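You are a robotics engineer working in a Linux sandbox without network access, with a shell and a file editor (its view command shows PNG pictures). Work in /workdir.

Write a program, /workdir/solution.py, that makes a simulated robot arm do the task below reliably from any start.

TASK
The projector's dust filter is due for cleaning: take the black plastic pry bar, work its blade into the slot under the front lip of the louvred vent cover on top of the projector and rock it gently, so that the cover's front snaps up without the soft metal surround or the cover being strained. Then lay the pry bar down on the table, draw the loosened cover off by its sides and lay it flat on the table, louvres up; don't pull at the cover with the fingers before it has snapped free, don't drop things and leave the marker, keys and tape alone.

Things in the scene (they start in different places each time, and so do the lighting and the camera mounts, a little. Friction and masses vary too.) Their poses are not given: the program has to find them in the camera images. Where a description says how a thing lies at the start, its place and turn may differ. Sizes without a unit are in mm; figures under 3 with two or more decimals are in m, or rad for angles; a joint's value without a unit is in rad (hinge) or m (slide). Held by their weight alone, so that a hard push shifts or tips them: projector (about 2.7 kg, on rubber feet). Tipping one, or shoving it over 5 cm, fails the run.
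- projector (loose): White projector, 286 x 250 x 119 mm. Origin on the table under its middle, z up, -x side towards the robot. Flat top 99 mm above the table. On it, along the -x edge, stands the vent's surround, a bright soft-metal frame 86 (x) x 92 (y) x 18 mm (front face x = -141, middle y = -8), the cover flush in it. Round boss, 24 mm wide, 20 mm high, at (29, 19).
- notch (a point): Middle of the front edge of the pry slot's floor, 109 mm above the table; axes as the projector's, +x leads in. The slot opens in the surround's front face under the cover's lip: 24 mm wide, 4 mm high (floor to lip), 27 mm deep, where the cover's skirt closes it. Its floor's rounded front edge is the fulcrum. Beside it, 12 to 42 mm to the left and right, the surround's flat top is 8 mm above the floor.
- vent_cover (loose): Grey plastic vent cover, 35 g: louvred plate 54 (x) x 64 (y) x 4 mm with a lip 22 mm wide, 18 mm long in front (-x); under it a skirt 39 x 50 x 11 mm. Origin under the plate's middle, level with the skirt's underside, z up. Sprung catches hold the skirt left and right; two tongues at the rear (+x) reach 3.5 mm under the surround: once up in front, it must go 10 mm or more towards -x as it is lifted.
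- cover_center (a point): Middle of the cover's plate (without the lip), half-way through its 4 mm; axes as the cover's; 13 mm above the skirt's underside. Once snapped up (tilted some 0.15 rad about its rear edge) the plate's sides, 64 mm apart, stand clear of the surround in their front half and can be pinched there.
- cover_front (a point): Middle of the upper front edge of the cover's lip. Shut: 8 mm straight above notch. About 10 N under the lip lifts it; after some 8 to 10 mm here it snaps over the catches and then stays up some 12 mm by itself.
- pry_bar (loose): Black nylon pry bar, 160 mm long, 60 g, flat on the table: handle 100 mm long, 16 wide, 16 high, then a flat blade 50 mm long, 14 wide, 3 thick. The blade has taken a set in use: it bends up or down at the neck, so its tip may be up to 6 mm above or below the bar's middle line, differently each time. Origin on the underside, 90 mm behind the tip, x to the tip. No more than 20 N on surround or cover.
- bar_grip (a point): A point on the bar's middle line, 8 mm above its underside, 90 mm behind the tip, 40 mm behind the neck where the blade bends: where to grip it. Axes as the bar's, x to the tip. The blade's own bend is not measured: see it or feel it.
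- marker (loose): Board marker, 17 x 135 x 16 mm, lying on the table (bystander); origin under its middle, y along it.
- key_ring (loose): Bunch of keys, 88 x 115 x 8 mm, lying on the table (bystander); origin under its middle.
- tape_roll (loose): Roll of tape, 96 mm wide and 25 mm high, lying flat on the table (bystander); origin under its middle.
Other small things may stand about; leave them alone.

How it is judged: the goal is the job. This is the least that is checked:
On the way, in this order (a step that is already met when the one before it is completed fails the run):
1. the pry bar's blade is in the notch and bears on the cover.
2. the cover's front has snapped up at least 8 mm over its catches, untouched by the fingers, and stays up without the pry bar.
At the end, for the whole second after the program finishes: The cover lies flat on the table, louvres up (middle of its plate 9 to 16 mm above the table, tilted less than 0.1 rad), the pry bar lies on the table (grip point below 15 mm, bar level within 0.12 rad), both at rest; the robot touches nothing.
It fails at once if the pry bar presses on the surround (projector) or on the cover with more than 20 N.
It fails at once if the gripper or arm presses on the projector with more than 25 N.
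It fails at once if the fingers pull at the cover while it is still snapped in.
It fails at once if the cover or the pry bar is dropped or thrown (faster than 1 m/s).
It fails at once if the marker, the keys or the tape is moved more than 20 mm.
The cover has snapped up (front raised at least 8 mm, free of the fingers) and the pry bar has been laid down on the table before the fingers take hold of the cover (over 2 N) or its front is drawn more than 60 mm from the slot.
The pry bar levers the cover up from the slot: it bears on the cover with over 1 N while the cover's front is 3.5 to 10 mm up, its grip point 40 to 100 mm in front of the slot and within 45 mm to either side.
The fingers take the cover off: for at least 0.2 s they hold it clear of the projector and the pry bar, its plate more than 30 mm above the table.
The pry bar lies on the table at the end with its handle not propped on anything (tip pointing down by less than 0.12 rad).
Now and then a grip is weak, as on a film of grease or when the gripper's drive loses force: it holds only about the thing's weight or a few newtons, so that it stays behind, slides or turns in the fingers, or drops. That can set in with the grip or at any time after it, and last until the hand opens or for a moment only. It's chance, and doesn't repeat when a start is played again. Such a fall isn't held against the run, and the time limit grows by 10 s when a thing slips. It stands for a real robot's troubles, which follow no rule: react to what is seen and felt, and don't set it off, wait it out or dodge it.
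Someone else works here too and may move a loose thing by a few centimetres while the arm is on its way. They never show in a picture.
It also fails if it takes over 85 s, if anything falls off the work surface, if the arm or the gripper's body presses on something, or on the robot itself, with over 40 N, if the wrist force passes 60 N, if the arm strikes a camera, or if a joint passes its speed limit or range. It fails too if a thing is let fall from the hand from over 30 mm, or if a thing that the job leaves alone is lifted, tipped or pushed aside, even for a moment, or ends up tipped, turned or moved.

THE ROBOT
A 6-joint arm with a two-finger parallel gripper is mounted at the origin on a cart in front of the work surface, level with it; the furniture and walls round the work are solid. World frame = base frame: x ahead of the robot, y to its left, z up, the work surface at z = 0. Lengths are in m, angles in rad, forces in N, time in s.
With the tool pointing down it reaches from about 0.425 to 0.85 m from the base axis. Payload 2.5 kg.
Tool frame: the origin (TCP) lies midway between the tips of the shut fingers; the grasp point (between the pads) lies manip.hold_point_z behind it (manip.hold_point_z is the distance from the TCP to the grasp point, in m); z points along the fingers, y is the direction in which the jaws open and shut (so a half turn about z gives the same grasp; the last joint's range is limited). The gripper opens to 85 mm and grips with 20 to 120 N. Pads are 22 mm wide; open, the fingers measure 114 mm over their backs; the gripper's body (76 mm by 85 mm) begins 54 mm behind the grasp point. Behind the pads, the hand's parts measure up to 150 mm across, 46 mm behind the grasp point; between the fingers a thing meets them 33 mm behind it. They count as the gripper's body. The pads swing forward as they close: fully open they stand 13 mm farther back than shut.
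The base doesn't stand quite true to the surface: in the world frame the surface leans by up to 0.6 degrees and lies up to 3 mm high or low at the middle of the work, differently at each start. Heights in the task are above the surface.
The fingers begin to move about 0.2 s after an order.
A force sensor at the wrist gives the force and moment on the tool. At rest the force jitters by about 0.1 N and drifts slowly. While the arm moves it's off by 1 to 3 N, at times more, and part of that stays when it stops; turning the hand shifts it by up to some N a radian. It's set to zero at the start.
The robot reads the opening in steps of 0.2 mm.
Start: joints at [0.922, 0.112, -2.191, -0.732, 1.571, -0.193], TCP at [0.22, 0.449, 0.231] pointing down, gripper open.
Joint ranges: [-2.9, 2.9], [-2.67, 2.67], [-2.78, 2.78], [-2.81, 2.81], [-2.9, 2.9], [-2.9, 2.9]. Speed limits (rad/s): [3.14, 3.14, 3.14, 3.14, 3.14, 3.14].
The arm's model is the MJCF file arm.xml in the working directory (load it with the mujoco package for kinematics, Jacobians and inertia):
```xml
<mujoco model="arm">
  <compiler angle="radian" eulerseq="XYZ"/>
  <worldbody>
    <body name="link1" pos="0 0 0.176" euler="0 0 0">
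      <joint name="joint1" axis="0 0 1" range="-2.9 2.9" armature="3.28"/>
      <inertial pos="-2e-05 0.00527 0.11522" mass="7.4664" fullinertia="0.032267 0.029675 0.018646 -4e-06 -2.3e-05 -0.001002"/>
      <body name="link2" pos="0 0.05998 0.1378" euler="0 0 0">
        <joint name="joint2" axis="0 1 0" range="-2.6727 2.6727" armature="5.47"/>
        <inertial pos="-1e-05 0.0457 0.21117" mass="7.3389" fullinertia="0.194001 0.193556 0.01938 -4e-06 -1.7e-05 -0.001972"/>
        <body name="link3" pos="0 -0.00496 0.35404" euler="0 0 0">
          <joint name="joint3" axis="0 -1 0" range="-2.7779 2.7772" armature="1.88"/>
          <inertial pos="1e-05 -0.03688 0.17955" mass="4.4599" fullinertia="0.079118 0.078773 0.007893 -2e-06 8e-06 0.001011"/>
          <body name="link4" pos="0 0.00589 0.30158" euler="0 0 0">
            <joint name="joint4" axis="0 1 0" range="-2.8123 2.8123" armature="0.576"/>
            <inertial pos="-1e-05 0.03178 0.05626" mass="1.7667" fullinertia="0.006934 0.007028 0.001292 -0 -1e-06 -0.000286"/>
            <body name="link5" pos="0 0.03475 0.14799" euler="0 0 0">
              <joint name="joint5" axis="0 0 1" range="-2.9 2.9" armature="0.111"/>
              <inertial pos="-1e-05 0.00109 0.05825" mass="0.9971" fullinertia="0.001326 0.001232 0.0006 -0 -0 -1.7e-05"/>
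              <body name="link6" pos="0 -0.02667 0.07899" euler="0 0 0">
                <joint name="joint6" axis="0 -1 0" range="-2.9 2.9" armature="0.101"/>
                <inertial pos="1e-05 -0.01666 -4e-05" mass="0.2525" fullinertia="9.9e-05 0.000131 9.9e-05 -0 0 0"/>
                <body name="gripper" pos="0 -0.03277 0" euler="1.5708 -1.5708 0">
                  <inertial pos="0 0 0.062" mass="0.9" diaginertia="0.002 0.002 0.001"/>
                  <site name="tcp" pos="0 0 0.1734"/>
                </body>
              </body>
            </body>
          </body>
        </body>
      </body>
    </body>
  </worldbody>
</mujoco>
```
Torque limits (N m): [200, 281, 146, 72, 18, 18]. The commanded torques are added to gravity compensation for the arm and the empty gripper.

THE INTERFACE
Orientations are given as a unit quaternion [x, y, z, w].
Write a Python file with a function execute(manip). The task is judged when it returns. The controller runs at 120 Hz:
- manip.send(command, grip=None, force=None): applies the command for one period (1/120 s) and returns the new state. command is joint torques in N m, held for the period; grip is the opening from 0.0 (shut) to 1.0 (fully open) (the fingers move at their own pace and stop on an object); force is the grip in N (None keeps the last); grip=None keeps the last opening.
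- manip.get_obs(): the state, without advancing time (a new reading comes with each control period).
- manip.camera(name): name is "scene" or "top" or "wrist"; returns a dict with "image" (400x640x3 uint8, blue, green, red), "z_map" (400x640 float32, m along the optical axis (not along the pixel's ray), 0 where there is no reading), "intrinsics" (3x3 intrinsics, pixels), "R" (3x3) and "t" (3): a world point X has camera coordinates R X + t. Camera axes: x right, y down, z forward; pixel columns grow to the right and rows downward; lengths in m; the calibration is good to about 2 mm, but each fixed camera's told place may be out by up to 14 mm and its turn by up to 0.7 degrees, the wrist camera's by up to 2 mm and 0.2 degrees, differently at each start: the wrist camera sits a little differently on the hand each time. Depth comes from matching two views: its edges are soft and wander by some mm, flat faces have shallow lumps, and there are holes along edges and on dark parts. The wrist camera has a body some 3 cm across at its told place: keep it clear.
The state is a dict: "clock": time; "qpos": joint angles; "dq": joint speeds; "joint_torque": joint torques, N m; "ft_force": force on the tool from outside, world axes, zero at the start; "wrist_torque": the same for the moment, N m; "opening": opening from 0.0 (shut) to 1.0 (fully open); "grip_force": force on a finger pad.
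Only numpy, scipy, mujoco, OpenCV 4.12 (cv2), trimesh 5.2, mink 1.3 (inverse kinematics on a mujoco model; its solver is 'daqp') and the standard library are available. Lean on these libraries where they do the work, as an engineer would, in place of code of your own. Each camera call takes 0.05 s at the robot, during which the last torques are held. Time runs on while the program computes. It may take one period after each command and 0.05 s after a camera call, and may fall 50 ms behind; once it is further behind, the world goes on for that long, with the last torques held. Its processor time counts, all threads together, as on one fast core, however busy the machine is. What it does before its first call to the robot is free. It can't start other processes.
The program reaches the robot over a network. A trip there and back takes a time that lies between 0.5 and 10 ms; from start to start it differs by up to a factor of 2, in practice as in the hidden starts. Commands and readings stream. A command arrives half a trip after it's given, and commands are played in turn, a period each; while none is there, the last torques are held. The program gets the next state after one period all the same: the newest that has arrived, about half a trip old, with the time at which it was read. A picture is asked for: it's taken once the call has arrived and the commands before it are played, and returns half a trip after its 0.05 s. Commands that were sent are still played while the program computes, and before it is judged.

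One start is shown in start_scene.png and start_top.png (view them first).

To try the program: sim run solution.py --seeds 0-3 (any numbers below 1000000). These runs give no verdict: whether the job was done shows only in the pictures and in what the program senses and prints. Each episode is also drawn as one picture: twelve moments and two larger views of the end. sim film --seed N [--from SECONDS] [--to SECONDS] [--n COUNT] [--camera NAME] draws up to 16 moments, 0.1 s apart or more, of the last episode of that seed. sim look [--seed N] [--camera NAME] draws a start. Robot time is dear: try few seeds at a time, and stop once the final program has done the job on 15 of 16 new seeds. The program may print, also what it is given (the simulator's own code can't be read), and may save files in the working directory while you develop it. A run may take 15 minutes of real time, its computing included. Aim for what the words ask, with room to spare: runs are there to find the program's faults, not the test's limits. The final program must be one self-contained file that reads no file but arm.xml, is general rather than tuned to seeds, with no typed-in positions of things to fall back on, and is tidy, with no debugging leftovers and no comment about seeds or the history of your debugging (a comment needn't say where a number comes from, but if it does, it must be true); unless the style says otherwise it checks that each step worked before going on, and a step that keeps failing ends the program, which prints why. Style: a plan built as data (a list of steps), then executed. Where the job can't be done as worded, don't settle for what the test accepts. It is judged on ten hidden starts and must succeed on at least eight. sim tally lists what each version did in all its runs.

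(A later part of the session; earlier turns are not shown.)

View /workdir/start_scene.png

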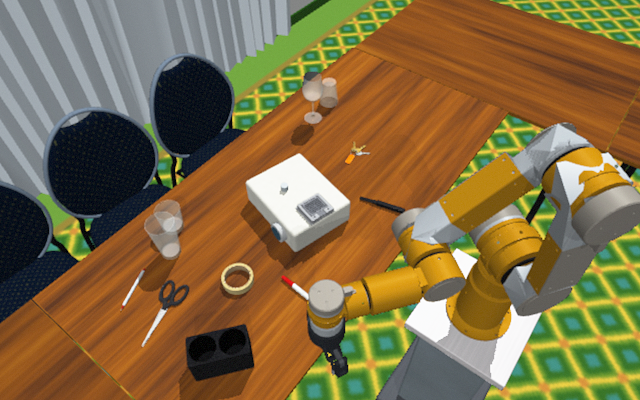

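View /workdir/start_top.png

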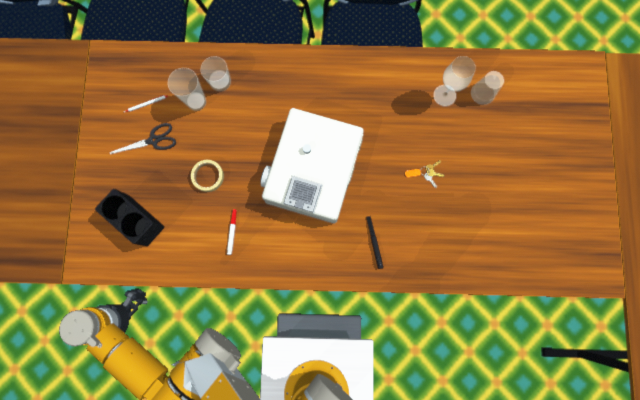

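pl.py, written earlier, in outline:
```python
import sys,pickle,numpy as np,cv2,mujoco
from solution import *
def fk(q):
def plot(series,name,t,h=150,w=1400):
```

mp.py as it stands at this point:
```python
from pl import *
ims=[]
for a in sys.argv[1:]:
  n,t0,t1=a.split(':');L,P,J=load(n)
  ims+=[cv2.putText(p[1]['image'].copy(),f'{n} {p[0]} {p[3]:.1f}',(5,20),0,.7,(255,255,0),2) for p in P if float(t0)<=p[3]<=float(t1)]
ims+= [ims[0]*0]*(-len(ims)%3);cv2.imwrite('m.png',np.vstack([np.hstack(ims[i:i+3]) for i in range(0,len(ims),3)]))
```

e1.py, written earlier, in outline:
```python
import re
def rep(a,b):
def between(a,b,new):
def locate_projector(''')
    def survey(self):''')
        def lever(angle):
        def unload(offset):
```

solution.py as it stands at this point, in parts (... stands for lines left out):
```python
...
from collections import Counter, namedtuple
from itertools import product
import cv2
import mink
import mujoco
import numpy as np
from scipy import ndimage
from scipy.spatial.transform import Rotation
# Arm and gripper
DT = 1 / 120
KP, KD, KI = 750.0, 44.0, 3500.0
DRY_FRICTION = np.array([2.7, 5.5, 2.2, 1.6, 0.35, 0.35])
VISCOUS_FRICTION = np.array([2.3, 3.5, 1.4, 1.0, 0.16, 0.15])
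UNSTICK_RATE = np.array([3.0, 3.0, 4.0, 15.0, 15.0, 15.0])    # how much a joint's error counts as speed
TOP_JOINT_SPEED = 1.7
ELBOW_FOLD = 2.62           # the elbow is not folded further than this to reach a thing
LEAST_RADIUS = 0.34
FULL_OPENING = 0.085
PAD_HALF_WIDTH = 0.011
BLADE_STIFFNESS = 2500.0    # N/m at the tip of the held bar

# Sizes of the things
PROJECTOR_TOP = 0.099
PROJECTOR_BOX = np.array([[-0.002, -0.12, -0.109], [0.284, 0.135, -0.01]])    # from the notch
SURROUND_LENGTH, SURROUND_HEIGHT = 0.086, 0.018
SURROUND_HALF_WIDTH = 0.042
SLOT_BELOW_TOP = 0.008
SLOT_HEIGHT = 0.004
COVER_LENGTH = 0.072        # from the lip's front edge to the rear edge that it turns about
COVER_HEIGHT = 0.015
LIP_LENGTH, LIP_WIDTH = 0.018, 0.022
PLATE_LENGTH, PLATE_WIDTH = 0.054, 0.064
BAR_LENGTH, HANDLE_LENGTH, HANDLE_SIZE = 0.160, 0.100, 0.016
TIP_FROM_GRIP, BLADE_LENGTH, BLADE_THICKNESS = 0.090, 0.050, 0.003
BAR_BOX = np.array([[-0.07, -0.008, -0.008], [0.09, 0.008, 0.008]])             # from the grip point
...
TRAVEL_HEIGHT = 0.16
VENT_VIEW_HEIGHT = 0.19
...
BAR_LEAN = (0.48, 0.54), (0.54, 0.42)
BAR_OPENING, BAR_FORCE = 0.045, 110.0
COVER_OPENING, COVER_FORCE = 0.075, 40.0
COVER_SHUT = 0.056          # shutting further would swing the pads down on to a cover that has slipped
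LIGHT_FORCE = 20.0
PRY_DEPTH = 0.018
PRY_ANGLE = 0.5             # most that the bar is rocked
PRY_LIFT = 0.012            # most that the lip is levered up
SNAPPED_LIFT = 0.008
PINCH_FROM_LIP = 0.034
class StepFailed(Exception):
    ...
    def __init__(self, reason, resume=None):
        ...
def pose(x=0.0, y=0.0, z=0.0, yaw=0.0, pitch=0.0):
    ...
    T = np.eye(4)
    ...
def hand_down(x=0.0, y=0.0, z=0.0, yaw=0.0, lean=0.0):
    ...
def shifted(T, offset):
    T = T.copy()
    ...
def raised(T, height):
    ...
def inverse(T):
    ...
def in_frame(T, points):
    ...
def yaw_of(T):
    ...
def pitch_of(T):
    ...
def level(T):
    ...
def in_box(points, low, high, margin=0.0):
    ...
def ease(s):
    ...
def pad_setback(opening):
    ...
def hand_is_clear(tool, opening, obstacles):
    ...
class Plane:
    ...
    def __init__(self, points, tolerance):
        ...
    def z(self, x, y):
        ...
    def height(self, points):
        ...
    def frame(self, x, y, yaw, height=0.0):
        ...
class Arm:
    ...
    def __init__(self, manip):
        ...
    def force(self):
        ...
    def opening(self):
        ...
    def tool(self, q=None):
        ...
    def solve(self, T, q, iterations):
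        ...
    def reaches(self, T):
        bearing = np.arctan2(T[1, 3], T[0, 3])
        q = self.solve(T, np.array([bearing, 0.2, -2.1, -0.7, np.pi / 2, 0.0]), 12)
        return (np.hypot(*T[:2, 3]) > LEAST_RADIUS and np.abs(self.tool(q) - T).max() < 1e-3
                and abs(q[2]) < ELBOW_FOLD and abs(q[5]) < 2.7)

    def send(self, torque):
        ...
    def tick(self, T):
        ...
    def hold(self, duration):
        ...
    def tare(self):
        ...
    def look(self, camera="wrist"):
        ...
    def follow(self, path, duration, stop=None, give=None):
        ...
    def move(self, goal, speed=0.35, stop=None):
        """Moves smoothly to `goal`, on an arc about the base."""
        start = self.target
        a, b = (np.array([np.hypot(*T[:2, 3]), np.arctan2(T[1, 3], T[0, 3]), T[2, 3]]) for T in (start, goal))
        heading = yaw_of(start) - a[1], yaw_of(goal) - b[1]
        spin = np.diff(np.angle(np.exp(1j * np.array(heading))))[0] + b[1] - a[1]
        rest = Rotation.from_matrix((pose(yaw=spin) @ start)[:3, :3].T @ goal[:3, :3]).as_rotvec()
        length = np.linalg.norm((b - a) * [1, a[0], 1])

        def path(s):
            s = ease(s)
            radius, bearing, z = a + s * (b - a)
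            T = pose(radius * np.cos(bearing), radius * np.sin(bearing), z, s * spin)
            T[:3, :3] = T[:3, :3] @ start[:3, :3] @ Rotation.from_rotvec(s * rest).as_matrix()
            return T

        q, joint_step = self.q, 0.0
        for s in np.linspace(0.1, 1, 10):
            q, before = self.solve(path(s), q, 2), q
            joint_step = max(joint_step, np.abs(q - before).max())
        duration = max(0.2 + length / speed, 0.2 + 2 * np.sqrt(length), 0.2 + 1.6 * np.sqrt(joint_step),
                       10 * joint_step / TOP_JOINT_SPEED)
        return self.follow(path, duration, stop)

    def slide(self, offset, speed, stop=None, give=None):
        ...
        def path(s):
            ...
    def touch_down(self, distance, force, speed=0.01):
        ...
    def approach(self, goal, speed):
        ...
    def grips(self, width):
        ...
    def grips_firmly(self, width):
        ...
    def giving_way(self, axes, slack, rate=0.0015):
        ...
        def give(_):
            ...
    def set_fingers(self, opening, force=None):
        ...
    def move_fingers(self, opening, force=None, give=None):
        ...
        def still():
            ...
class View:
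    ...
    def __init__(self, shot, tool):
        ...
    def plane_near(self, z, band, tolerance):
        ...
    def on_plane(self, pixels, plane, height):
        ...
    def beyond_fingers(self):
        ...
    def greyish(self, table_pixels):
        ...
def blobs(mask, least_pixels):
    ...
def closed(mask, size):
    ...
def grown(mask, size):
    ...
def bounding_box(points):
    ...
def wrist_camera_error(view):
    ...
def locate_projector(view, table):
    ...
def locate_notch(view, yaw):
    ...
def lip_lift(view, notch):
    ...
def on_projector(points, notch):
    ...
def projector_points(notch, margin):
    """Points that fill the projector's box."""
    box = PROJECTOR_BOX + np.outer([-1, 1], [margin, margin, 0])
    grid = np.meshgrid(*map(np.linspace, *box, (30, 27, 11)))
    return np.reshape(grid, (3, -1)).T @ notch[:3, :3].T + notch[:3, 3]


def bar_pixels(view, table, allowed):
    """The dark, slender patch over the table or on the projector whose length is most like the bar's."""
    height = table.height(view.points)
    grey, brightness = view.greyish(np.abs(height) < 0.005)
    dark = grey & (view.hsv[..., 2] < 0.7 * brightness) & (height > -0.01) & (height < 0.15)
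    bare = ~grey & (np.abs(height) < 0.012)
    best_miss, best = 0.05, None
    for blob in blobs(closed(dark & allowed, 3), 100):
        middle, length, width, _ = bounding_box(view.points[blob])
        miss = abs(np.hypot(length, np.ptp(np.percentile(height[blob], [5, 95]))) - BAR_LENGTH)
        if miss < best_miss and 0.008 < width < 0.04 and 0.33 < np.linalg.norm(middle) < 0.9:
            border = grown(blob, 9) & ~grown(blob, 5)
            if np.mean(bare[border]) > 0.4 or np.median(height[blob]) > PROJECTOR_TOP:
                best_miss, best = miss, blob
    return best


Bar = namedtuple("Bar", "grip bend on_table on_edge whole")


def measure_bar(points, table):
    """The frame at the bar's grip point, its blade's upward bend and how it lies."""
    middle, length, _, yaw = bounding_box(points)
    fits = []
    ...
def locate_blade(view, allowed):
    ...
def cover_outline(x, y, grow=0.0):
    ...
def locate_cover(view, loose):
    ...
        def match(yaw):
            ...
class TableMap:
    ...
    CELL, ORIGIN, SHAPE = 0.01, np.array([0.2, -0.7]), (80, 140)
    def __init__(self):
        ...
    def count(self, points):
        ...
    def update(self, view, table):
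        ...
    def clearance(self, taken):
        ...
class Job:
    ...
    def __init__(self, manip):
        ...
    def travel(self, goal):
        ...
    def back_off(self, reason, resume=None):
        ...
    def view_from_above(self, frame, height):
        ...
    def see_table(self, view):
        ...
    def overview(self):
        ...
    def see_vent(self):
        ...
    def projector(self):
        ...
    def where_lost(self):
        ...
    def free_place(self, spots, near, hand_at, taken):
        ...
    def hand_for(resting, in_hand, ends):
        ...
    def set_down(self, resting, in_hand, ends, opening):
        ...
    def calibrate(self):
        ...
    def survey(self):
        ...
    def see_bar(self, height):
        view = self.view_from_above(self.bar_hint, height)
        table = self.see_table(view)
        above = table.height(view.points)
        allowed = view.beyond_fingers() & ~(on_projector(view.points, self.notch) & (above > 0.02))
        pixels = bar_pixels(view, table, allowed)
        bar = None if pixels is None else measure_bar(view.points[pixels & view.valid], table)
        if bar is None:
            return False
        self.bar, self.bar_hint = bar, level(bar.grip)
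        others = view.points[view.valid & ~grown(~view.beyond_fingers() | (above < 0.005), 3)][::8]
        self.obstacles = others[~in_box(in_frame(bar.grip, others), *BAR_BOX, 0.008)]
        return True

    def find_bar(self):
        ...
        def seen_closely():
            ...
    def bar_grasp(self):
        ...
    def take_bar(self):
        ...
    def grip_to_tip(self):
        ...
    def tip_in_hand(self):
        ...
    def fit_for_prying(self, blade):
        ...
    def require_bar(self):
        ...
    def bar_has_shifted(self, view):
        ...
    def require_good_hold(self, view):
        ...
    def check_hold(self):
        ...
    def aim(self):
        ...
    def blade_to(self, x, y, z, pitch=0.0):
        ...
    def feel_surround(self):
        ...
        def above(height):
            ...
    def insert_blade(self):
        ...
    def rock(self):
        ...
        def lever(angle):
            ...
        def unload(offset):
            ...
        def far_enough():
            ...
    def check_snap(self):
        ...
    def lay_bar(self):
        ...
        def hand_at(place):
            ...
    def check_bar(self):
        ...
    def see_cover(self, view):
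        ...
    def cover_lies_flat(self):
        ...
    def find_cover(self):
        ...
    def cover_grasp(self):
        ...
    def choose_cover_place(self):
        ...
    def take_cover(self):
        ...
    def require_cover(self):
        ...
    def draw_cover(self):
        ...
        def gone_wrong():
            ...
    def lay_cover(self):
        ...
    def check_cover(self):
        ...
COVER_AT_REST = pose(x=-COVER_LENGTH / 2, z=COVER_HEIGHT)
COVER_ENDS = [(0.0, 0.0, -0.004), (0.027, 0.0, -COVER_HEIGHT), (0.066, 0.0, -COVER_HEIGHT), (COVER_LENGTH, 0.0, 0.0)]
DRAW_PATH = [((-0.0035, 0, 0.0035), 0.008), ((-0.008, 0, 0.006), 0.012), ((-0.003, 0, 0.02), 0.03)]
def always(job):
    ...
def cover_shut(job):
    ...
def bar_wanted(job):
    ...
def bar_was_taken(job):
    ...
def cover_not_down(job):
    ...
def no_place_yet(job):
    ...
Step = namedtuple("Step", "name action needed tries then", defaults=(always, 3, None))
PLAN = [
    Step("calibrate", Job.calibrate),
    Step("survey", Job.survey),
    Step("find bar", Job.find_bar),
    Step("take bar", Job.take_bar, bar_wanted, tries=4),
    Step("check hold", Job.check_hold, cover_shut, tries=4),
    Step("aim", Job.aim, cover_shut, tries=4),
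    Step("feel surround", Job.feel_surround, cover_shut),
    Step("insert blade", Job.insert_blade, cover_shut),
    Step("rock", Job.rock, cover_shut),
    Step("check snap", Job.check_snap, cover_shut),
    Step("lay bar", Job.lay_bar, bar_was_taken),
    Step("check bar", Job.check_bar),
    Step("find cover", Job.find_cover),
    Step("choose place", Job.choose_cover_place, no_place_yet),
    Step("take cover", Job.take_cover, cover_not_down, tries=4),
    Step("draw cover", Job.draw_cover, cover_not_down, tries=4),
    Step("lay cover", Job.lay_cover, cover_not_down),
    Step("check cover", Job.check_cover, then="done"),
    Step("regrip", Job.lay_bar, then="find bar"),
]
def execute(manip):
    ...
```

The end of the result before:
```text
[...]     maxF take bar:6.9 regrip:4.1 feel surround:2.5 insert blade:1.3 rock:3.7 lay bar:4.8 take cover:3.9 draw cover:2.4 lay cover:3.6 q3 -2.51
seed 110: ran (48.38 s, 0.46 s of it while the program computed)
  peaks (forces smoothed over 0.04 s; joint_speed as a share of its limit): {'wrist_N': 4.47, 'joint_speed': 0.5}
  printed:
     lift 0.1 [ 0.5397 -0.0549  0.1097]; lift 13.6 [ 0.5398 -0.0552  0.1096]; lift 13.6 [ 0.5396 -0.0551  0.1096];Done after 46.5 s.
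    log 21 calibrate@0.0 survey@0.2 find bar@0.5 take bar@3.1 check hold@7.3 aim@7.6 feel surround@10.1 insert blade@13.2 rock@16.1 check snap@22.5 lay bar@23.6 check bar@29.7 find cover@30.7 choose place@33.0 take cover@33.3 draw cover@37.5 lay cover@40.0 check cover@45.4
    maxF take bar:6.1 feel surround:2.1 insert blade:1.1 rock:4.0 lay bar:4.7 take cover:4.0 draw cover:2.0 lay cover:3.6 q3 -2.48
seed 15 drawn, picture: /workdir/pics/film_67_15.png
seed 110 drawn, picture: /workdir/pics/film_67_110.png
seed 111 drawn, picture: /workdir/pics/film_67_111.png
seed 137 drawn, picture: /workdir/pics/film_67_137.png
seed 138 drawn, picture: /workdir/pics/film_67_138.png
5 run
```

```bash
cd /workdir; python -c "
from pl import *
L,P,J=load(19)
for l in L[380:-130:20]+L[-130::3]:print(round(l['clock'],2),l['qpos'],l['T'][:3,3]*1e3,(fk(l['qpos'])-l['T'])[:3,3]*1e3,round(pitch_of(l['T']),2),l['F'],round(l['opening']*85,1),round(l['grip_force'],1))
"; python mp.py 19:0:9
```

View /workdir/pics/film_67_137.png

```text
3.39 [ 0.3774  0.6786 -1.7937 -0.9016  1.5708  0.5005] [556.3769 323.3281 120.0037] [-0.0314  0.0755  0.0711] -0.0 [ 0.1718 -0.2046  0.004 ] 85.0 0.0
3.56 [ 0.3774  0.679  -1.7927 -0.9005  1.5708  0.4989] [556.4066 323.6276 120.0583] [ 0.0445 -0.1687 -0.0919] -0.0 [ 0.0915 -0.1041  0.1679] 76.2 0.0
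3.73 [ 0.3782  0.6796 -1.7887 -0.8953  1.5708  0.4956] [556.4984 324.567  120.2294] [ 0.1885 -0.4571 -0.1602] -0.0 [-0.0592 -0.341   0.0043] 52.6 0.0
3.89 [ 0.3804  0.6805 -1.7813 -0.8859  1.5728  0.4894] [556.6763 326.4308 120.5684] [ 0.1592 -0.2302 -0.1123] -0.01 [-0.1077 -0.2418 -0.0566] 45.0 0.0
4.06 [ 0.3838  0.6819 -1.7695 -0.8705  1.5757  0.4791] [556.9501 329.4309 121.1131] [ 0.0506 -0.1129 -0.093 ] -0.01 [-0.0898 -0.4607 -0.0556] 45.0 0.0
4.22 [ 0.3887  0.6841 -1.7523 -0.8485  1.5793  0.4644] [557.3143 333.7135 121.8886] [-0.014   0.0029 -0.0522] -0.02 [-0.1767  0.1327  0.0455] 45.0 0.0
4.39 [ 0.3951  0.6875 -1.7291 -0.8194  1.5834  0.4452] [557.7476 339.3655 122.9083] [-0.0136  0.0258 -0.0057] -0.03 [ 0.1933 -0.4178  0.3403] 45.0 0.0
4.56 [ 0.4031  0.6924 -1.6995 -0.7829  1.588   0.4215] [558.2131 346.4199 124.1753] [0.0734 0.0123 0.0954] -0.04 [ 0.1155 -0.3812 -0.1813] 45.0 0.0
4.72 [ 0.413   0.6993 -1.6632 -0.7388  1.5928  0.3933] [558.6612 354.8602 125.6832] [ 0.0259 -0.0112  0.0265] -0.06 [ 0.7211 -0.5356  0.4023] 45.0 0.0
4.89 [ 0.4248  0.7084 -1.6198 -0.6874  1.5973  0.3614] [559.033  364.6252 127.4174] [-0.0139  0.0303 -0.0071] -0.07 [0.0958 0.2079 0.4489] 45.0 0.0
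5.06 [ 0.4384  0.7201 -1.5691 -0.629   1.6011  0.326 ] [559.2652 375.6121 129.3559] [-0.0219 -0.0141 -0.0208] -0.09 [ 0.1937 -1.0793 -0.4753] 45.0 0.0
5.22 [ 0.4537  0.7351 -1.5112 -0.5644  1.6038  0.2879] [559.2954 387.6808 131.4709] [-0.0639 -0.0314 -0.11  ] -0.12 [ 0.9735 -0.5941 -0.232 ] 45.0 0.0
5.39 [ 0.4706  0.7534 -1.4459 -0.4943  1.6048  0.2478] [559.0681 400.6575 133.7294] [-0.0221 -0.0254 -0.023 ] -0.14 [ 0.4374 -0.3064  0.312 ] 45.0 0.0
5.56 [ 0.489   0.7755 -1.3736 -0.4194  1.6048  0.2066] [558.5394 414.3398 136.0944] [-0.0551  0.1271  0.0107] -0.16 [ 0.4281 -0.4223 -0.2309] 45.0 0.0
5.72 [ 0.5083  0.8013 -1.2946 -0.3409  1.6021  0.165 ] [557.6826 428.5019 138.5261] [-0.0179  0.0705  0.04  ] -0.19 [0.4323 0.4858 0.5109] 45.0 0.0
5.89 [ 0.5285  0.831  -1.2094 -0.2597  1.5974  0.1239] [556.4909 442.9006 140.9832] [0.0339 0.0034 0.0475] -0.21 [-0.0141 -0.2088 -0.5535] 45.0 0.0
6.06 [ 0.5491  0.8646 -1.1186 -0.1768  1.5909  0.0838] [554.98   457.2824 143.4233] [-0.0109 -0.0543 -0.1119] -0.24 [-0.2443 -0.2911 -0.4745] 45.0 0.0
6.22 [ 0.5698  0.9014 -1.0226 -0.0932  1.583   0.0456] [553.1876 471.3909 145.8049] [ 0.0303 -0.0019  0.0498] -0.26 [ 0.0681 -0.7281  0.4217] 45.0 0.0
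6.39 [ 0.5901  0.9415 -0.9221 -0.0096  1.5737  0.0099] [551.1724 484.9751 148.0877] [-0.0017  0.0353  0.0834] -0.28 [ 0.0906 -0.3437 -0.2898] 45.0 0.0
6.56 [ 0.6093  0.9848 -0.8175  0.0736  1.5636 -0.0229] [549.0102 497.7967 150.2342] [-0.0323 -0.0423 -0.0837] -0.3 [ 0.5414 -0.2124 -0.2088] 45.0 0.0
6.72 [ 0.6274  1.0306 -0.7091  0.1557  1.5532 -0.0525] [546.7888 509.6393 152.2105] [-0.0231 -0.0408 -0.0716] -0.32 [-0.1777 -0.0869 -0.391 ] 45.0 0.0
6.89 [ 0.644   1.0792 -0.5961  0.237   1.5428 -0.0785] [544.6013 520.3153 153.9875] [0.0461 0.0338 0.1186] -0.34 [-0.2195 -0.0286  0.6226] 45.0 0.0
7.06 [ 0.6585  1.1314 -0.4779  0.3182  1.5331 -0.1008] [542.5392 529.674  155.5421] [ 0.0079 -0.0161  0.0186] -0.36 [ 0.2428  0.6494 -0.1547] 45.0 0.0
7.22 [ 0.6709  1.1888 -0.3493  0.4018  1.5244 -0.1194] [540.685  537.6087 156.858 ] [ 0.0225 -0.0686 -0.0618] -0.37 [ 0.1903 -0.3294  0.3487] 45.0 0.0
7.23 [ 0.6715  1.1919 -0.3424  0.4062  1.5239 -0.1203] [540.599  537.9668 156.9174] [ 0.0222 -0.0697 -0.0521] -0.37 [ 0.3535 -0.3193  0.1429] 45.0 0.0
7.26 [ 0.6732  1.2014 -0.3213  0.4194  1.5228 -0.1227] [540.3453 539.0188 157.0917] [ 0.0114 -0.0299 -0.0026] -0.37 [0.3491 0.0277 0.1154] 45.0 0.0
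7.28 [ 0.6749  1.2111 -0.2994  0.4329  1.5216 -0.125 ] [540.098  540.0373 157.2605] [-0.0019  0.0427  0.0858] -0.38 [0.2184 0.2944 0.1318] 45.0 0.0
7.31 [ 0.6765  1.2213 -0.2767  0.4469  1.5205 -0.1273] [539.8573 541.0223 157.4236] [-0.0097  0.0922  0.155 ] -0.38 [0.1892 0.3981 0.3195] 45.0 0.0
7.33 [ 0.678   1.232  -0.2529  0.4613  1.5194 -0.1295] [539.6234 541.9737 157.5812] [0.0103 0.078  0.1499] -0.38 [0.2377 0.615  0.4437] 45.0 0.0
7.36 [ 0.6794  1.2435 -0.2277  0.4766  1.5183 -0.1316] [539.3965 542.8915 157.7333] [0.0178 0.0494 0.1533] -0.38 [0.223  0.3764 0.5223] 45.0 0.0
7.38 [ 0.6808  1.2559 -0.2005  0.4928  1.5173 -0.1337] [539.1765 543.7759 157.8797] [0.0087 0.0143 0.0723] -0.38 [-0.0664  0.1526  0.5271] 45.0 0.0
7.41 [ 0.6821  1.2696 -0.1704  0.5106  1.5163 -0.1356] [538.9638 544.6268 158.0206] [ 0.0229 -0.0426  0.0356] -0.38 [-0.0664 -0.1445  0.1405] 45.0 0.0
7.43 [ 0.6833  1.2855 -0.1354  0.531   1.5153 -0.1375] [538.7583 545.4444 158.1559] [ 0.0106 -0.0682  0.0616] -0.38 [-0.1878 -0.2324 -0.2678] 45.0 0.0
7.46 [ 0.6846  1.3055 -0.0912  0.5565  1.5144 -0.1393] [538.5602 546.2289 158.2858] [-0.0567 -0.0928  0.215 ] -0.39 [ 0.3245 -0.1101 -0.1612] 45.0 0.0
7.48 [ 0.6859  1.335  -0.0267  0.5932  1.5135 -0.141 ] [538.3695 546.9803 158.4102] [-0.394  -0.2571  0.0943] -0.39 [-3.4523 -3.6     0.4468] 45.0 0.0
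7.51 [ 0.6877  1.3681  0.0369  0.6179  1.5118 -0.1426] [538.1863 547.699  158.5291] [ 0.7849  1.1037 -1.7304] -0.39 [4.1075 0.3661 3.5517] 45.0 0.0
7.53 [ 0.6918  1.4018  0.0988  0.6448  1.5083 -0.1442] [538.0106 548.3852 158.6427] [-0.3999  2.3257 -5.129 ] -0.39 [ 1.8666 -4.124   1.8971] 45.0 0.0
7.56 [ 0.6972  1.4346  0.1564  0.6646  1.5092 -0.1456] [537.8425 549.039  158.7509] [-2.4108  5.4484 -8.9169] -0.39 [2.8879 1.2347 1.3764] 45.0 0.0
7.58 [ 0.7034  1.4688  0.2176  0.6879  1.5086 -0.147 ] [537.6821 549.661  158.8538] [ -5.5257   8.0879 -12.7587] -0.39 [8.3798 4.2665 3.1714] 45.0 0.0
7.61 [ 0.7127  1.5091  0.2918  0.7281  1.5045 -0.1482] [537.5292 550.2514 158.9514] [-13.0908   9.0872 -18.1764] -0.39 [ 3.3341 -3.9582  5.2293] 45.0 0.0
7.63 [ 0.7244  1.5437  0.3413  0.7383  1.5021 -0.1494] [537.3839 550.8105 159.0439] [-18.8629  14.4322 -25.6992] -0.39 [-1.8801 -2.6933  1.2378] 45.0 0.0
7.66 [ 0.7329  1.5709  0.3716  0.7258  1.505  -0.1507] [537.2461 551.3389 159.1314] [-20.7149  21.7545 -32.5332] -0.39 [-6.5209  1.0941 -4.0825] 45.0 0.0
7.68 [ 0.7387  1.5941  0.3999  0.7139  1.4989 -0.1516] [537.1158 551.837  159.2137] [-19.6831  26.1245 -37.0246] -0.4 [-1.2768  5.2709 -2.3145] 45.0 0.0
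7.71 [ 0.7394  1.6128  0.4339  0.7355  1.4956 -0.1526] [536.993  552.3052 159.2912] [-22.2742  22.9284 -40.2504] -0.4 [-2.4327 12.5258 -1.2693] 45.0 0.0
7.73 [ 0.729   1.6278  0.4751  0.7847  1.501  -0.1538] [536.8776 552.7442 159.3638] [-24.6394  11.1943 -41.4737] -0.4 [-14.8674   2.6187  -5.5399] 45.0 0.0
7.76 [ 0.7123  1.6292  0.4815  0.7829  1.503  -0.1548] [536.7695 553.1544 159.4316] [-14.4752   3.4328 -39.8358] -0.4 [-4.6445 -1.5896 -3.9767] 45.0 0.0
7.78 [ 0.698   1.6195  0.4606  0.7491  1.5018 -0.1557] [536.6685 553.5365 159.4948] [  0.0586   0.5669 -36.4969] -0.4 [ 3.1787 -8.1985 -3.8052] 45.0 0.0
7.81 [ 0.6917  1.6091  0.4406  0.7145  1.5098 -0.1566] [536.5746 553.8912 159.5535] [  9.04     3.768  -32.1027] -0.4 [17.8242 -4.6296  1.7766] 45.0 0.0
7.83 [ 0.6974  1.6028  0.4256  0.6886  1.5081 -0.1572] [536.4876 554.2191 159.6077] [ 10.822   10.1489 -29.8084] -0.4 [ 12.3714 -12.3388   3.6446] 45.0 0.0
7.86 [ 0.712   1.5971  0.403   0.6539  1.5134 -0.1579] [536.4073 554.521  159.6576] [  7.1733  23.3464 -29.8923] -0.4 [  9.42   -10.1645   2.6083] 45.0 0.0
7.88 [ 0.7386  1.5928  0.3805  0.6192  1.4983 -0.1584] [536.3336 554.7976 159.7033] [ -0.9768  39.2636 -30.7501] -0.4 [ 17.4241 -10.4114   1.9343] 45.0 0.0
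7.91 [ 0.7809  1.5902  0.3616  0.5886  1.4742 -0.1586] [536.2664 555.0498 159.745 ] [-18.4085  61.2709 -31.6947] -0.4 [ 17.9389 -14.5668   1.8548] 45.0 0.0
7.93 [ 0.8331  1.5879  0.342   0.5573  1.4627 -0.1588] [536.2054 555.2783 159.7828] [-45.4049  89.6447 -33.3145] -0.4 [11.2104 -0.8898  3.1332] 45.0 0.0
7.96 [ 0.8817  1.5879  0.3254  0.5306  1.4626 -0.1591] [536.1503 555.4842 159.8169] [-74.4449 115.8559 -36.3497] -0.4 [-8.6153  9.4082  3.3447] 45.0 0.0
7.98 [ 0.9126  1.5887  0.3075  0.5037  1.4638 -0.1593] [536.101  555.6683 159.8473] [-93.1994 132.8654 -40.7252] -0.4 [-22.9733  22.2677   2.7495] 45.0 0.0
8.01 [ 0.9187  1.5916  0.2928  0.482   1.4601 -0.1596] [536.0572 555.8316 159.8743] [-95.1054 136.9049 -46.103 ] -0.4 [-32.7289  19.8941   1.1136] 45.0 0.0
8.03 [ 0.902   1.5947  0.2768  0.4602  1.4529 -0.16  ] [536.0187 555.9751 159.898 ] [-80.8652 130.0796 -52.0587] -0.4 [-23.5566  18.988    1.9262] 45.0 0.0
8.06 [ 0.8719  1.5992  0.2639  0.4433  1.4475 -0.1604] [535.9852 556.1    159.9187] [-58.7553 116.0024 -58.7512] -0.4 [-11.9388   6.5913   0.9093] 45.0 0.0
8.08 [ 0.8424  1.6038  0.2495  0.4256  1.4422 -0.1609] [535.9564 556.2073 159.9364] [-37.575  101.3613 -66.07  ] -0.4 [ 9.3645 -0.4916  2.8272] 45.0 0.0
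8.11 [ 0.8263  1.6099  0.2379  0.4125  1.4398 -0.1614] [535.932  556.2982 159.9514] [-26.7056  92.6207 -74.1353] -0.4 [ 18.1507 -14.5403   1.7665] 45.0 0.0
8.13 [ 0.8298  1.616   0.2246  0.3978  1.4408 -0.1617] [535.9116 556.3739 159.9639] [-29.3327  94.2457 -82.9659] -0.4 [ 25.3668 -15.0437   2.2259] 45.0 0.0
8.16 [ 0.8508  1.6237  0.214   0.3872  1.4439 -0.1621] [535.895  556.4356 159.9741] [-44.5228 104.1784 -92.4604] -0.4 [ 17.2528 -13.9488   1.8159] 45.0 0.0
8.18 [ 0.8804  1.6313  0.2017  0.3751  1.447  -0.1622] [535.8818 556.4846 159.9822] [ -65.7488  117.7545 -102.4723] -0.4 [ 7.3156 -0.527   4.7779] 45.0 0.0
8.21 [ 0.9061  1.6404  0.1923  0.3674  1.4487 -0.1623] [535.8717 556.5223 159.9885] [ -85.0458  127.8307 -113.0988] -0.4 [-11.2601   5.0779   4.3614] 45.0 0.0
8.23 [ 0.9173  1.6495  0.181   0.3582  1.4468 -0.1622] [535.8642 556.5501 159.9931] [ -94.0306  130.435  -124.2173] -0.4 [-18.6234  15.9057   4.7591] 45.0 0.0
8.26 [ 0.9104  1.6602  0.1724  0.3532  1.4414 -0.1622] [535.859  556.5694 159.9963] [ -90.6166  123.6271 -135.8533] -0.4 [-21.8246  12.7932   3.3245] 45.0 0.0
8.28 [ 0.889   1.6708  0.162   0.3462  1.4356 -0.1622] [535.8557 556.5817 159.9983] [ -77.5596  110.0999 -147.9611] -0.4 [-10.0096  12.6434   2.9788] 45.0 0.0
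8.31 [ 0.8626  1.6829  0.1543  0.3423  1.4321 -0.1627] [535.8539 556.5885 159.9994] [ -62.5452   93.6696 -160.5211] -0.4 [0.8224 2.5432 5.8635] 45.0 14.0
```

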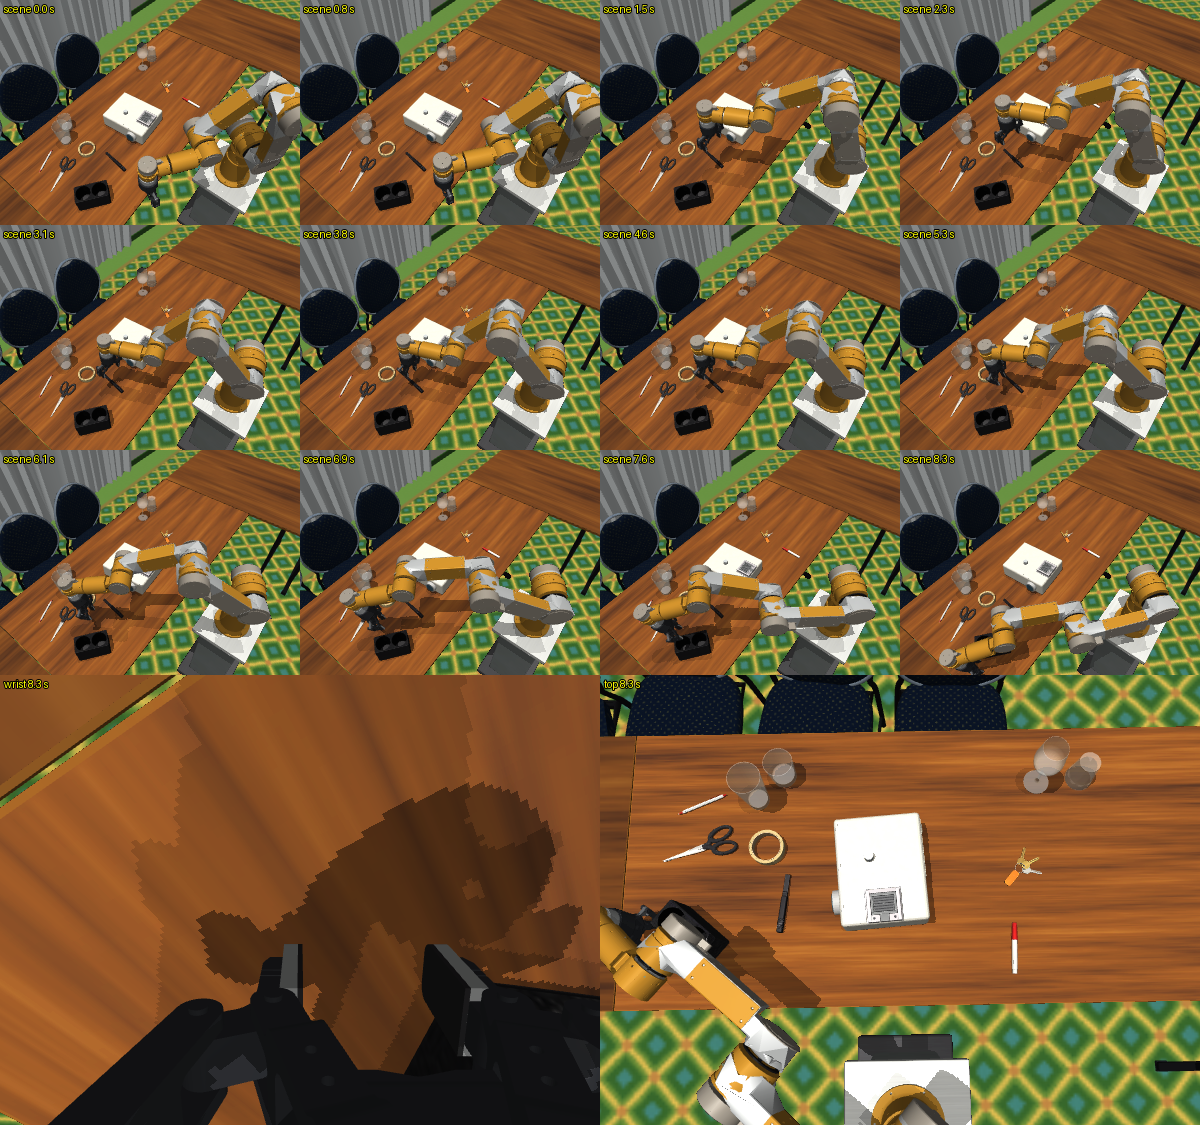

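```bash
cd /workdir; cat > t10.py <<'E'
from pl import *
L,P,J=load(19);N=J[-1][2]['notch'];o=[]
for name,shot,tool,t in P[2:]:
    v=View(shot,tool);tb=v.plane_near(0,.012,.001);ab=tb.height(v.points);al=v.beyond_fingers()&~(on_projector(v.points,N)&(ab>.02))
    px=bar_pixels(v,tb,al);print(measure_bar(v.points[px&v.valid],tb),bounding_box(v.points[px]))
    g,br=v.greyish(abs(ab)<.005);im=shot['image'].copy();im[g&(v.hsv[...,2]<.7*br)&al]=(255,0,0);im[px]=(0,255,0);o.append(np.hstack([shot['image'],im]))
cv2.imwrite('m.png',np.vstack(o))
E
python t10.py
```

View /workdir/m.png

```text
Bar(grip=array([[ 0.9924,  0.1228, -0.0053,  0.5564],
       [-0.1228,  0.9924,  0.0042,  0.3233],
       [ 0.0058, -0.0035,  1.    ,  0.0061],
       [ 0.    ,  0.    ,  0.    ,  1.    ]]), bend=np.float64(0.06237991442479735), on_table=np.True_, on_edge=np.False_, whole=np.True_) (array([0.5628, 0.321 ]), 0.16195462036132813, 0.01793663787841797, np.float64(3.018475781659866))
Bar(grip=array([[-0.4758,  0.773 ,  0.4196,  0.524 ],
       [-0.5729, -0.6343,  0.519 ,  0.5423],
       [ 0.6674,  0.0066,  0.7447,  0.0461],
       [ 0.    ,  0.    ,  0.    ,  1.    ]]), bend=np.float64(0.13), on_table=np.False_, on_edge=np.False_, whole=np.True_) (array([0.5199, 0.5439]), 0.12522833251953125, 0.01598843479156494, np.float64(0.8702135856879103))
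```

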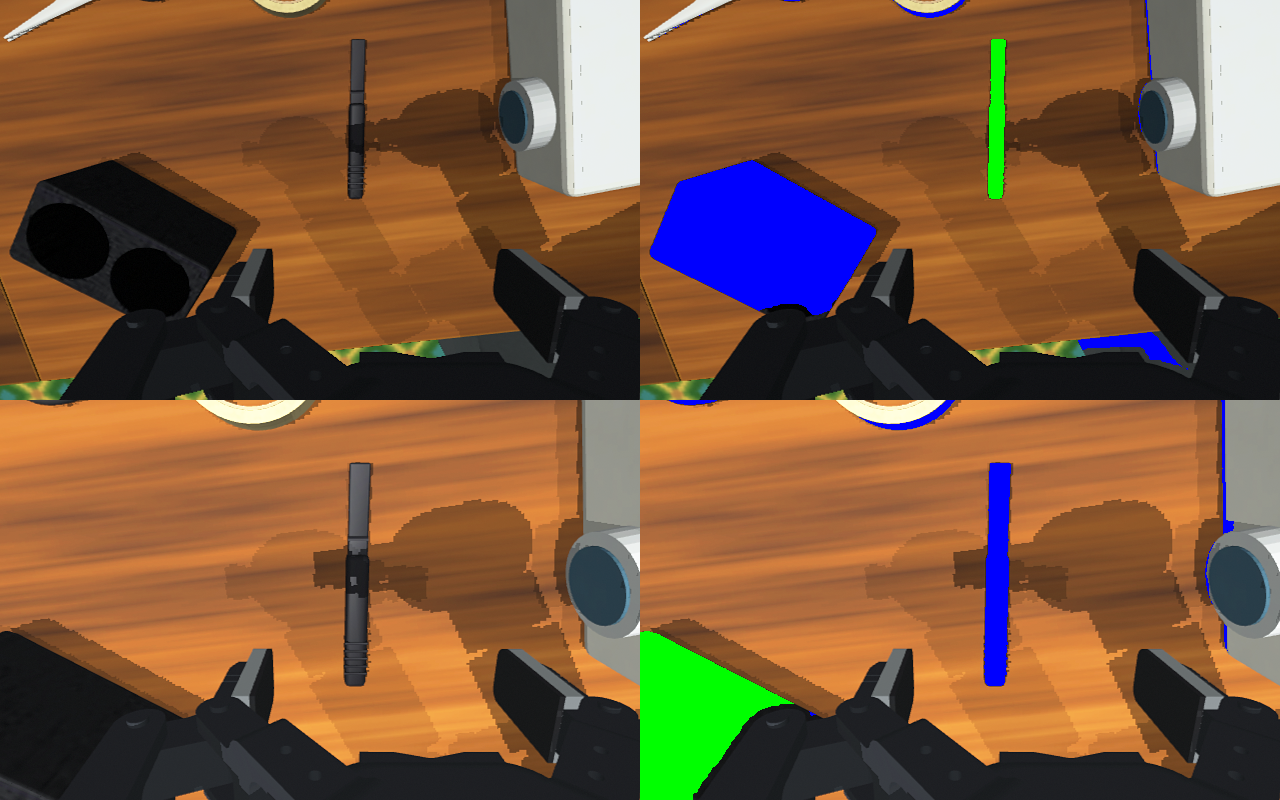

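```bash
cd /workdir; cat > e9.py <<'E'
import e1
from e1 import rep,between
between("def bar_pixels(","Bar = namedtuple",'''def bar_pixels(view, table, allowed, expected=None):
    """The dark rod, over the table or on the projector, that is most like the bar and nearest to `expected`."""
    height = table.height(view.points)
    grey, brightness = view.greyish(np.abs(height) < 0.005)
    dark = grey & (view.hsv[..., 2] < np.where(height < 0.025, 0.85, 0.7) * brightness)
    bare = ~grey & (np.abs(height) < 0.012)
    rods = []
    for blob in blobs(closed(dark & allowed & (height > -0.01) & (height < 0.15), 3), 100):
        points = view.points[blob]
        middle = points.mean(0)
        local = (points - middle) @ np.linalg.eigh(np.cov(points.T))[1]
        miss = abs(np.ptp(local[:, 2]) - BAR_LENGTH)
        radius = np.percentile(np.linalg.norm(local[:, :2], axis=1), 90)
        if miss < 0.04 and 0.004 < radius < 0.015 and LEAST_RADIUS < np.hypot(*middle[:2]) < 0.9:
            border = grown(blob, 9) & ~grown(blob, 5)
            if np.mean(bare[border]) > 0.4 or table.height(middle) > PROJECTOR_TOP:
                away = 0.0 if expected is None else np.linalg.norm(middle[:2] - expected[:2, 3])
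                rods.append((miss + 0.2 * away, blob))
    return min(rods, key=lambda rod: rod[0])[1] if rods else None


''')
rep("bar_pixels(view, table, allowed)","bar_pixels(view, table, allowed, self.bar_hint)")
rep("ELBOW_FOLD = 2.62           # the elbow is not folded further than this to reach a thing","ELBOW_RANGE = -2.62, -0.7   # between folded and stretched, for reaching a thing")
rep("and abs(q[2]) < ELBOW_FOLD and","and ELBOW_RANGE[0] < q[2] < ELBOW_RANGE[1] and")
rep('''            joint_step = max(joint_step, np.abs(q - before).max())
''','''            joint_step = max(joint_step, np.abs(q - before).max())
            if not ELBOW_RANGE[0] - 0.1 < q[2] < ELBOW_RANGE[1] + 0.3 or np.abs(self.tool(q) - path(s)).max() > 0.01:
                raise StepFailed("the arm cannot make the move")
''')
rep("self.solve(path(s), q, 2), q","self.solve(path(s), q, 3), q")
open('solution.py','w').write(e1.s)
E
python e9.py; python t9.py | grep -c "lean"; python t9.py | grep "NO BAR"
cat > t11.py <<'E'
from pl import *
import glob
for n in range(len(glob.glob('d/r*.pkl'))):
  L,P,J=load(n);r=[]
  for name,shot,tool,t in P:
    if name in('find bar','check bar'):
      S=[j[2] for j in J if j[1]<t][-1];N=S['notch']
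      v=View(shot,tool);tb=v.plane_near(0,.012,.001);ab=tb.height(v.points);al=v.beyond_fingers()&~(on_projector(v.points,N)&(ab>.02))
      px=bar_pixels(v,tb,al,S.get('bar_hint'));b=None if px is None else measure_bar(v.points[px&v.valid],tb)
      br=v.greyish(abs(ab)<.005)[1]
      r.append(None if b is None else f'({b.grip[0,3]:.3f} {b.grip[1,3]:.3f} {yaw_of(b.grip):.2f} b{b.bend:.2f} {int(b.on_table)}{int(b.on_edge)}{int(b.whole)} V{np.percentile(v.hsv[...,2][px],90)/br:.2f})')
  print(n,*r)
E
python t11.py
```

```text
41
0 (0.443 0.164 -0.06 b-0.09 101 V0.43) (0.443 0.164 -0.07 b-0.08 101 V0.42)
1 (0.456 -0.288 -0.30 b0.08 101 V0.37) (0.455 -0.289 -0.30 b0.08 101 V0.36)
2 (0.490 0.376 0.15 b0.12 101 V0.40) (0.490 0.376 0.15 b0.12 101 V0.37) (0.489 0.377 0.16 b0.12 101 V0.41) (0.490 0.377 0.17 b0.12 101 V0.37) (0.490 0.376 0.15 b0.13 101 V0.41) (0.490 0.376 0.16 b0.11 101 V0.37) (0.490 0.377 0.16 b0.11 101 V0.41) (0.489 0.377 0.17 b0.11 101 V0.37)
3 (0.517 -0.229 -0.13 b0.12 101 V0.34) (0.534 -0.238 -0.13 b0.11 101 V0.33) (0.536 -0.238 -0.12 b0.11 101 V0.34)
4 (0.390 -0.341 -0.07 b-0.06 101 V0.62) (0.389 -0.341 -0.06 b-0.05 101 V0.58) (0.390 -0.341 -0.06 b-0.05 101 V0.58)
5 (0.466 0.172 -0.40 b-0.02 101 V0.51) (0.465 0.172 -0.42 b-0.03 101 V0.50) (0.468 0.171 -0.40 b-0.01 101 V0.50)
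6 (0.490 0.376 0.15 b0.12 101 V0.40) (0.490 0.376 0.15 b0.12 101 V0.37) (0.493 0.377 0.16 b0.12 101 V0.37)
7 (0.467 0.214 0.08 b-0.11 101 V0.45) (0.466 0.214 0.08 b-0.11 101 V0.43) (0.468 0.214 0.09 b-0.11 101 V0.43)
8 (0.386 0.258 -0.01 b-0.06 101 V0.43) (0.394 0.271 0.01 b-0.06 101 V0.41) (0.397 0.271 0.02 b-0.06 101 V0.40)
9 (0.452 0.211 -0.53 b0.13 101 V0.37) (0.453 0.210 -0.53 b0.12 101 V0.43) (0.454 0.209 -0.53 b0.12 101 V0.44)
10 (0.386 -0.341 -0.51 b-0.09 101 V0.42) (0.384 -0.340 -0.51 b-0.08 101 V0.42) (0.388 -0.342 -0.50 b-0.09 101 V0.42)
11 (0.382 -0.232 -0.26 b-0.05 101 V0.51) (0.364 -0.242 -0.25 b-0.05 101 V0.48) (0.367 -0.243 -0.24 b-0.05 101 V0.50) (0.370 -0.243 -0.22 b-0.05 101 V0.50)
12 (0.437 -0.329 -0.32 b0.05 101 V0.29) (0.438 -0.330 -0.33 b0.05 101 V0.30) (0.453 -0.137 -0.56 b0.04 001 V0.23) (0.453 -0.137 -0.56 b0.04 001 V0.24) (0.503 0.138 0.27 b0.03 101 V0.30) (0.506 0.138 0.25 b0.05 101 V0.30)
13 (0.488 -0.242 0.33 b0.01 101 V0.50) (0.488 -0.243 0.32 b-0.01 101 V0.49) (0.424 0.039 -0.05 b-0.02 101 V0.47) (0.423 0.039 -0.06 b-0.01 101 V0.49) (0.506 0.224 0.41 b-0.00 101 V0.49) (0.508 0.225 0.42 b-0.01 101 V0.51)
14 (0.412 -0.246 0.32 b-0.01 101 V0.54) (0.411 -0.246 0.34 b0.00 101 V0.47) (0.413 -0.245 0.36 b-0.00 101 V0.54)
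15 (0.546 -0.203 0.19 b-0.07 101 V0.56) (0.547 -0.203 0.21 b-0.07 101 V0.53) (0.550 -0.201 0.23 b-0.08 101 V0.54)
16
17 (0.495 -0.227 0.43 b0.03 101 V0.45) (0.495 -0.226 0.43 b0.04 101 V0.44) (0.496 -0.225 0.43 b0.04 101 V0.44)
18 (0.420 -0.302 0.07 b0.01 101 V0.36) (0.420 -0.302 0.07 b0.01 101 V0.35) (0.422 -0.302 0.08 b0.02 101 V0.36)
19 (0.556 0.323 -0.12 b0.06 101 V0.55) (0.556 0.324 -0.11 b0.03 101 V0.56)
20 (0.438 -0.251 0.22 b-0.03 101 V0.55) (0.440 -0.251 0.22 b-0.03 101 V0.57) (0.441 -0.250 0.21 b-0.02 101 V0.56)
21 (0.377 0.249 -0.22 b-0.02 101 V0.30) (0.377 0.249 -0.21 b-0.02 101 V0.29) (0.379 0.249 -0.21 b-0.02 101 V0.29)
22 (0.509 -0.351 0.26 b-0.04 101 V0.43) (0.509 -0.351 0.27 b-0.05 101 V0.42) (0.486 -0.515 -0.80 b-0.05 101 V0.43) (0.488 -0.517 -0.80 b-0.04 101 V0.43)
23 (0.503 0.205 -0.49 b-0.05 101 V0.35) (0.503 0.205 -0.49 b-0.04 101 V0.41) (0.437 0.337 0.65 b-0.05 101 V0.34) (0.439 0.340 0.66 b-0.05 101 V0.34)
```

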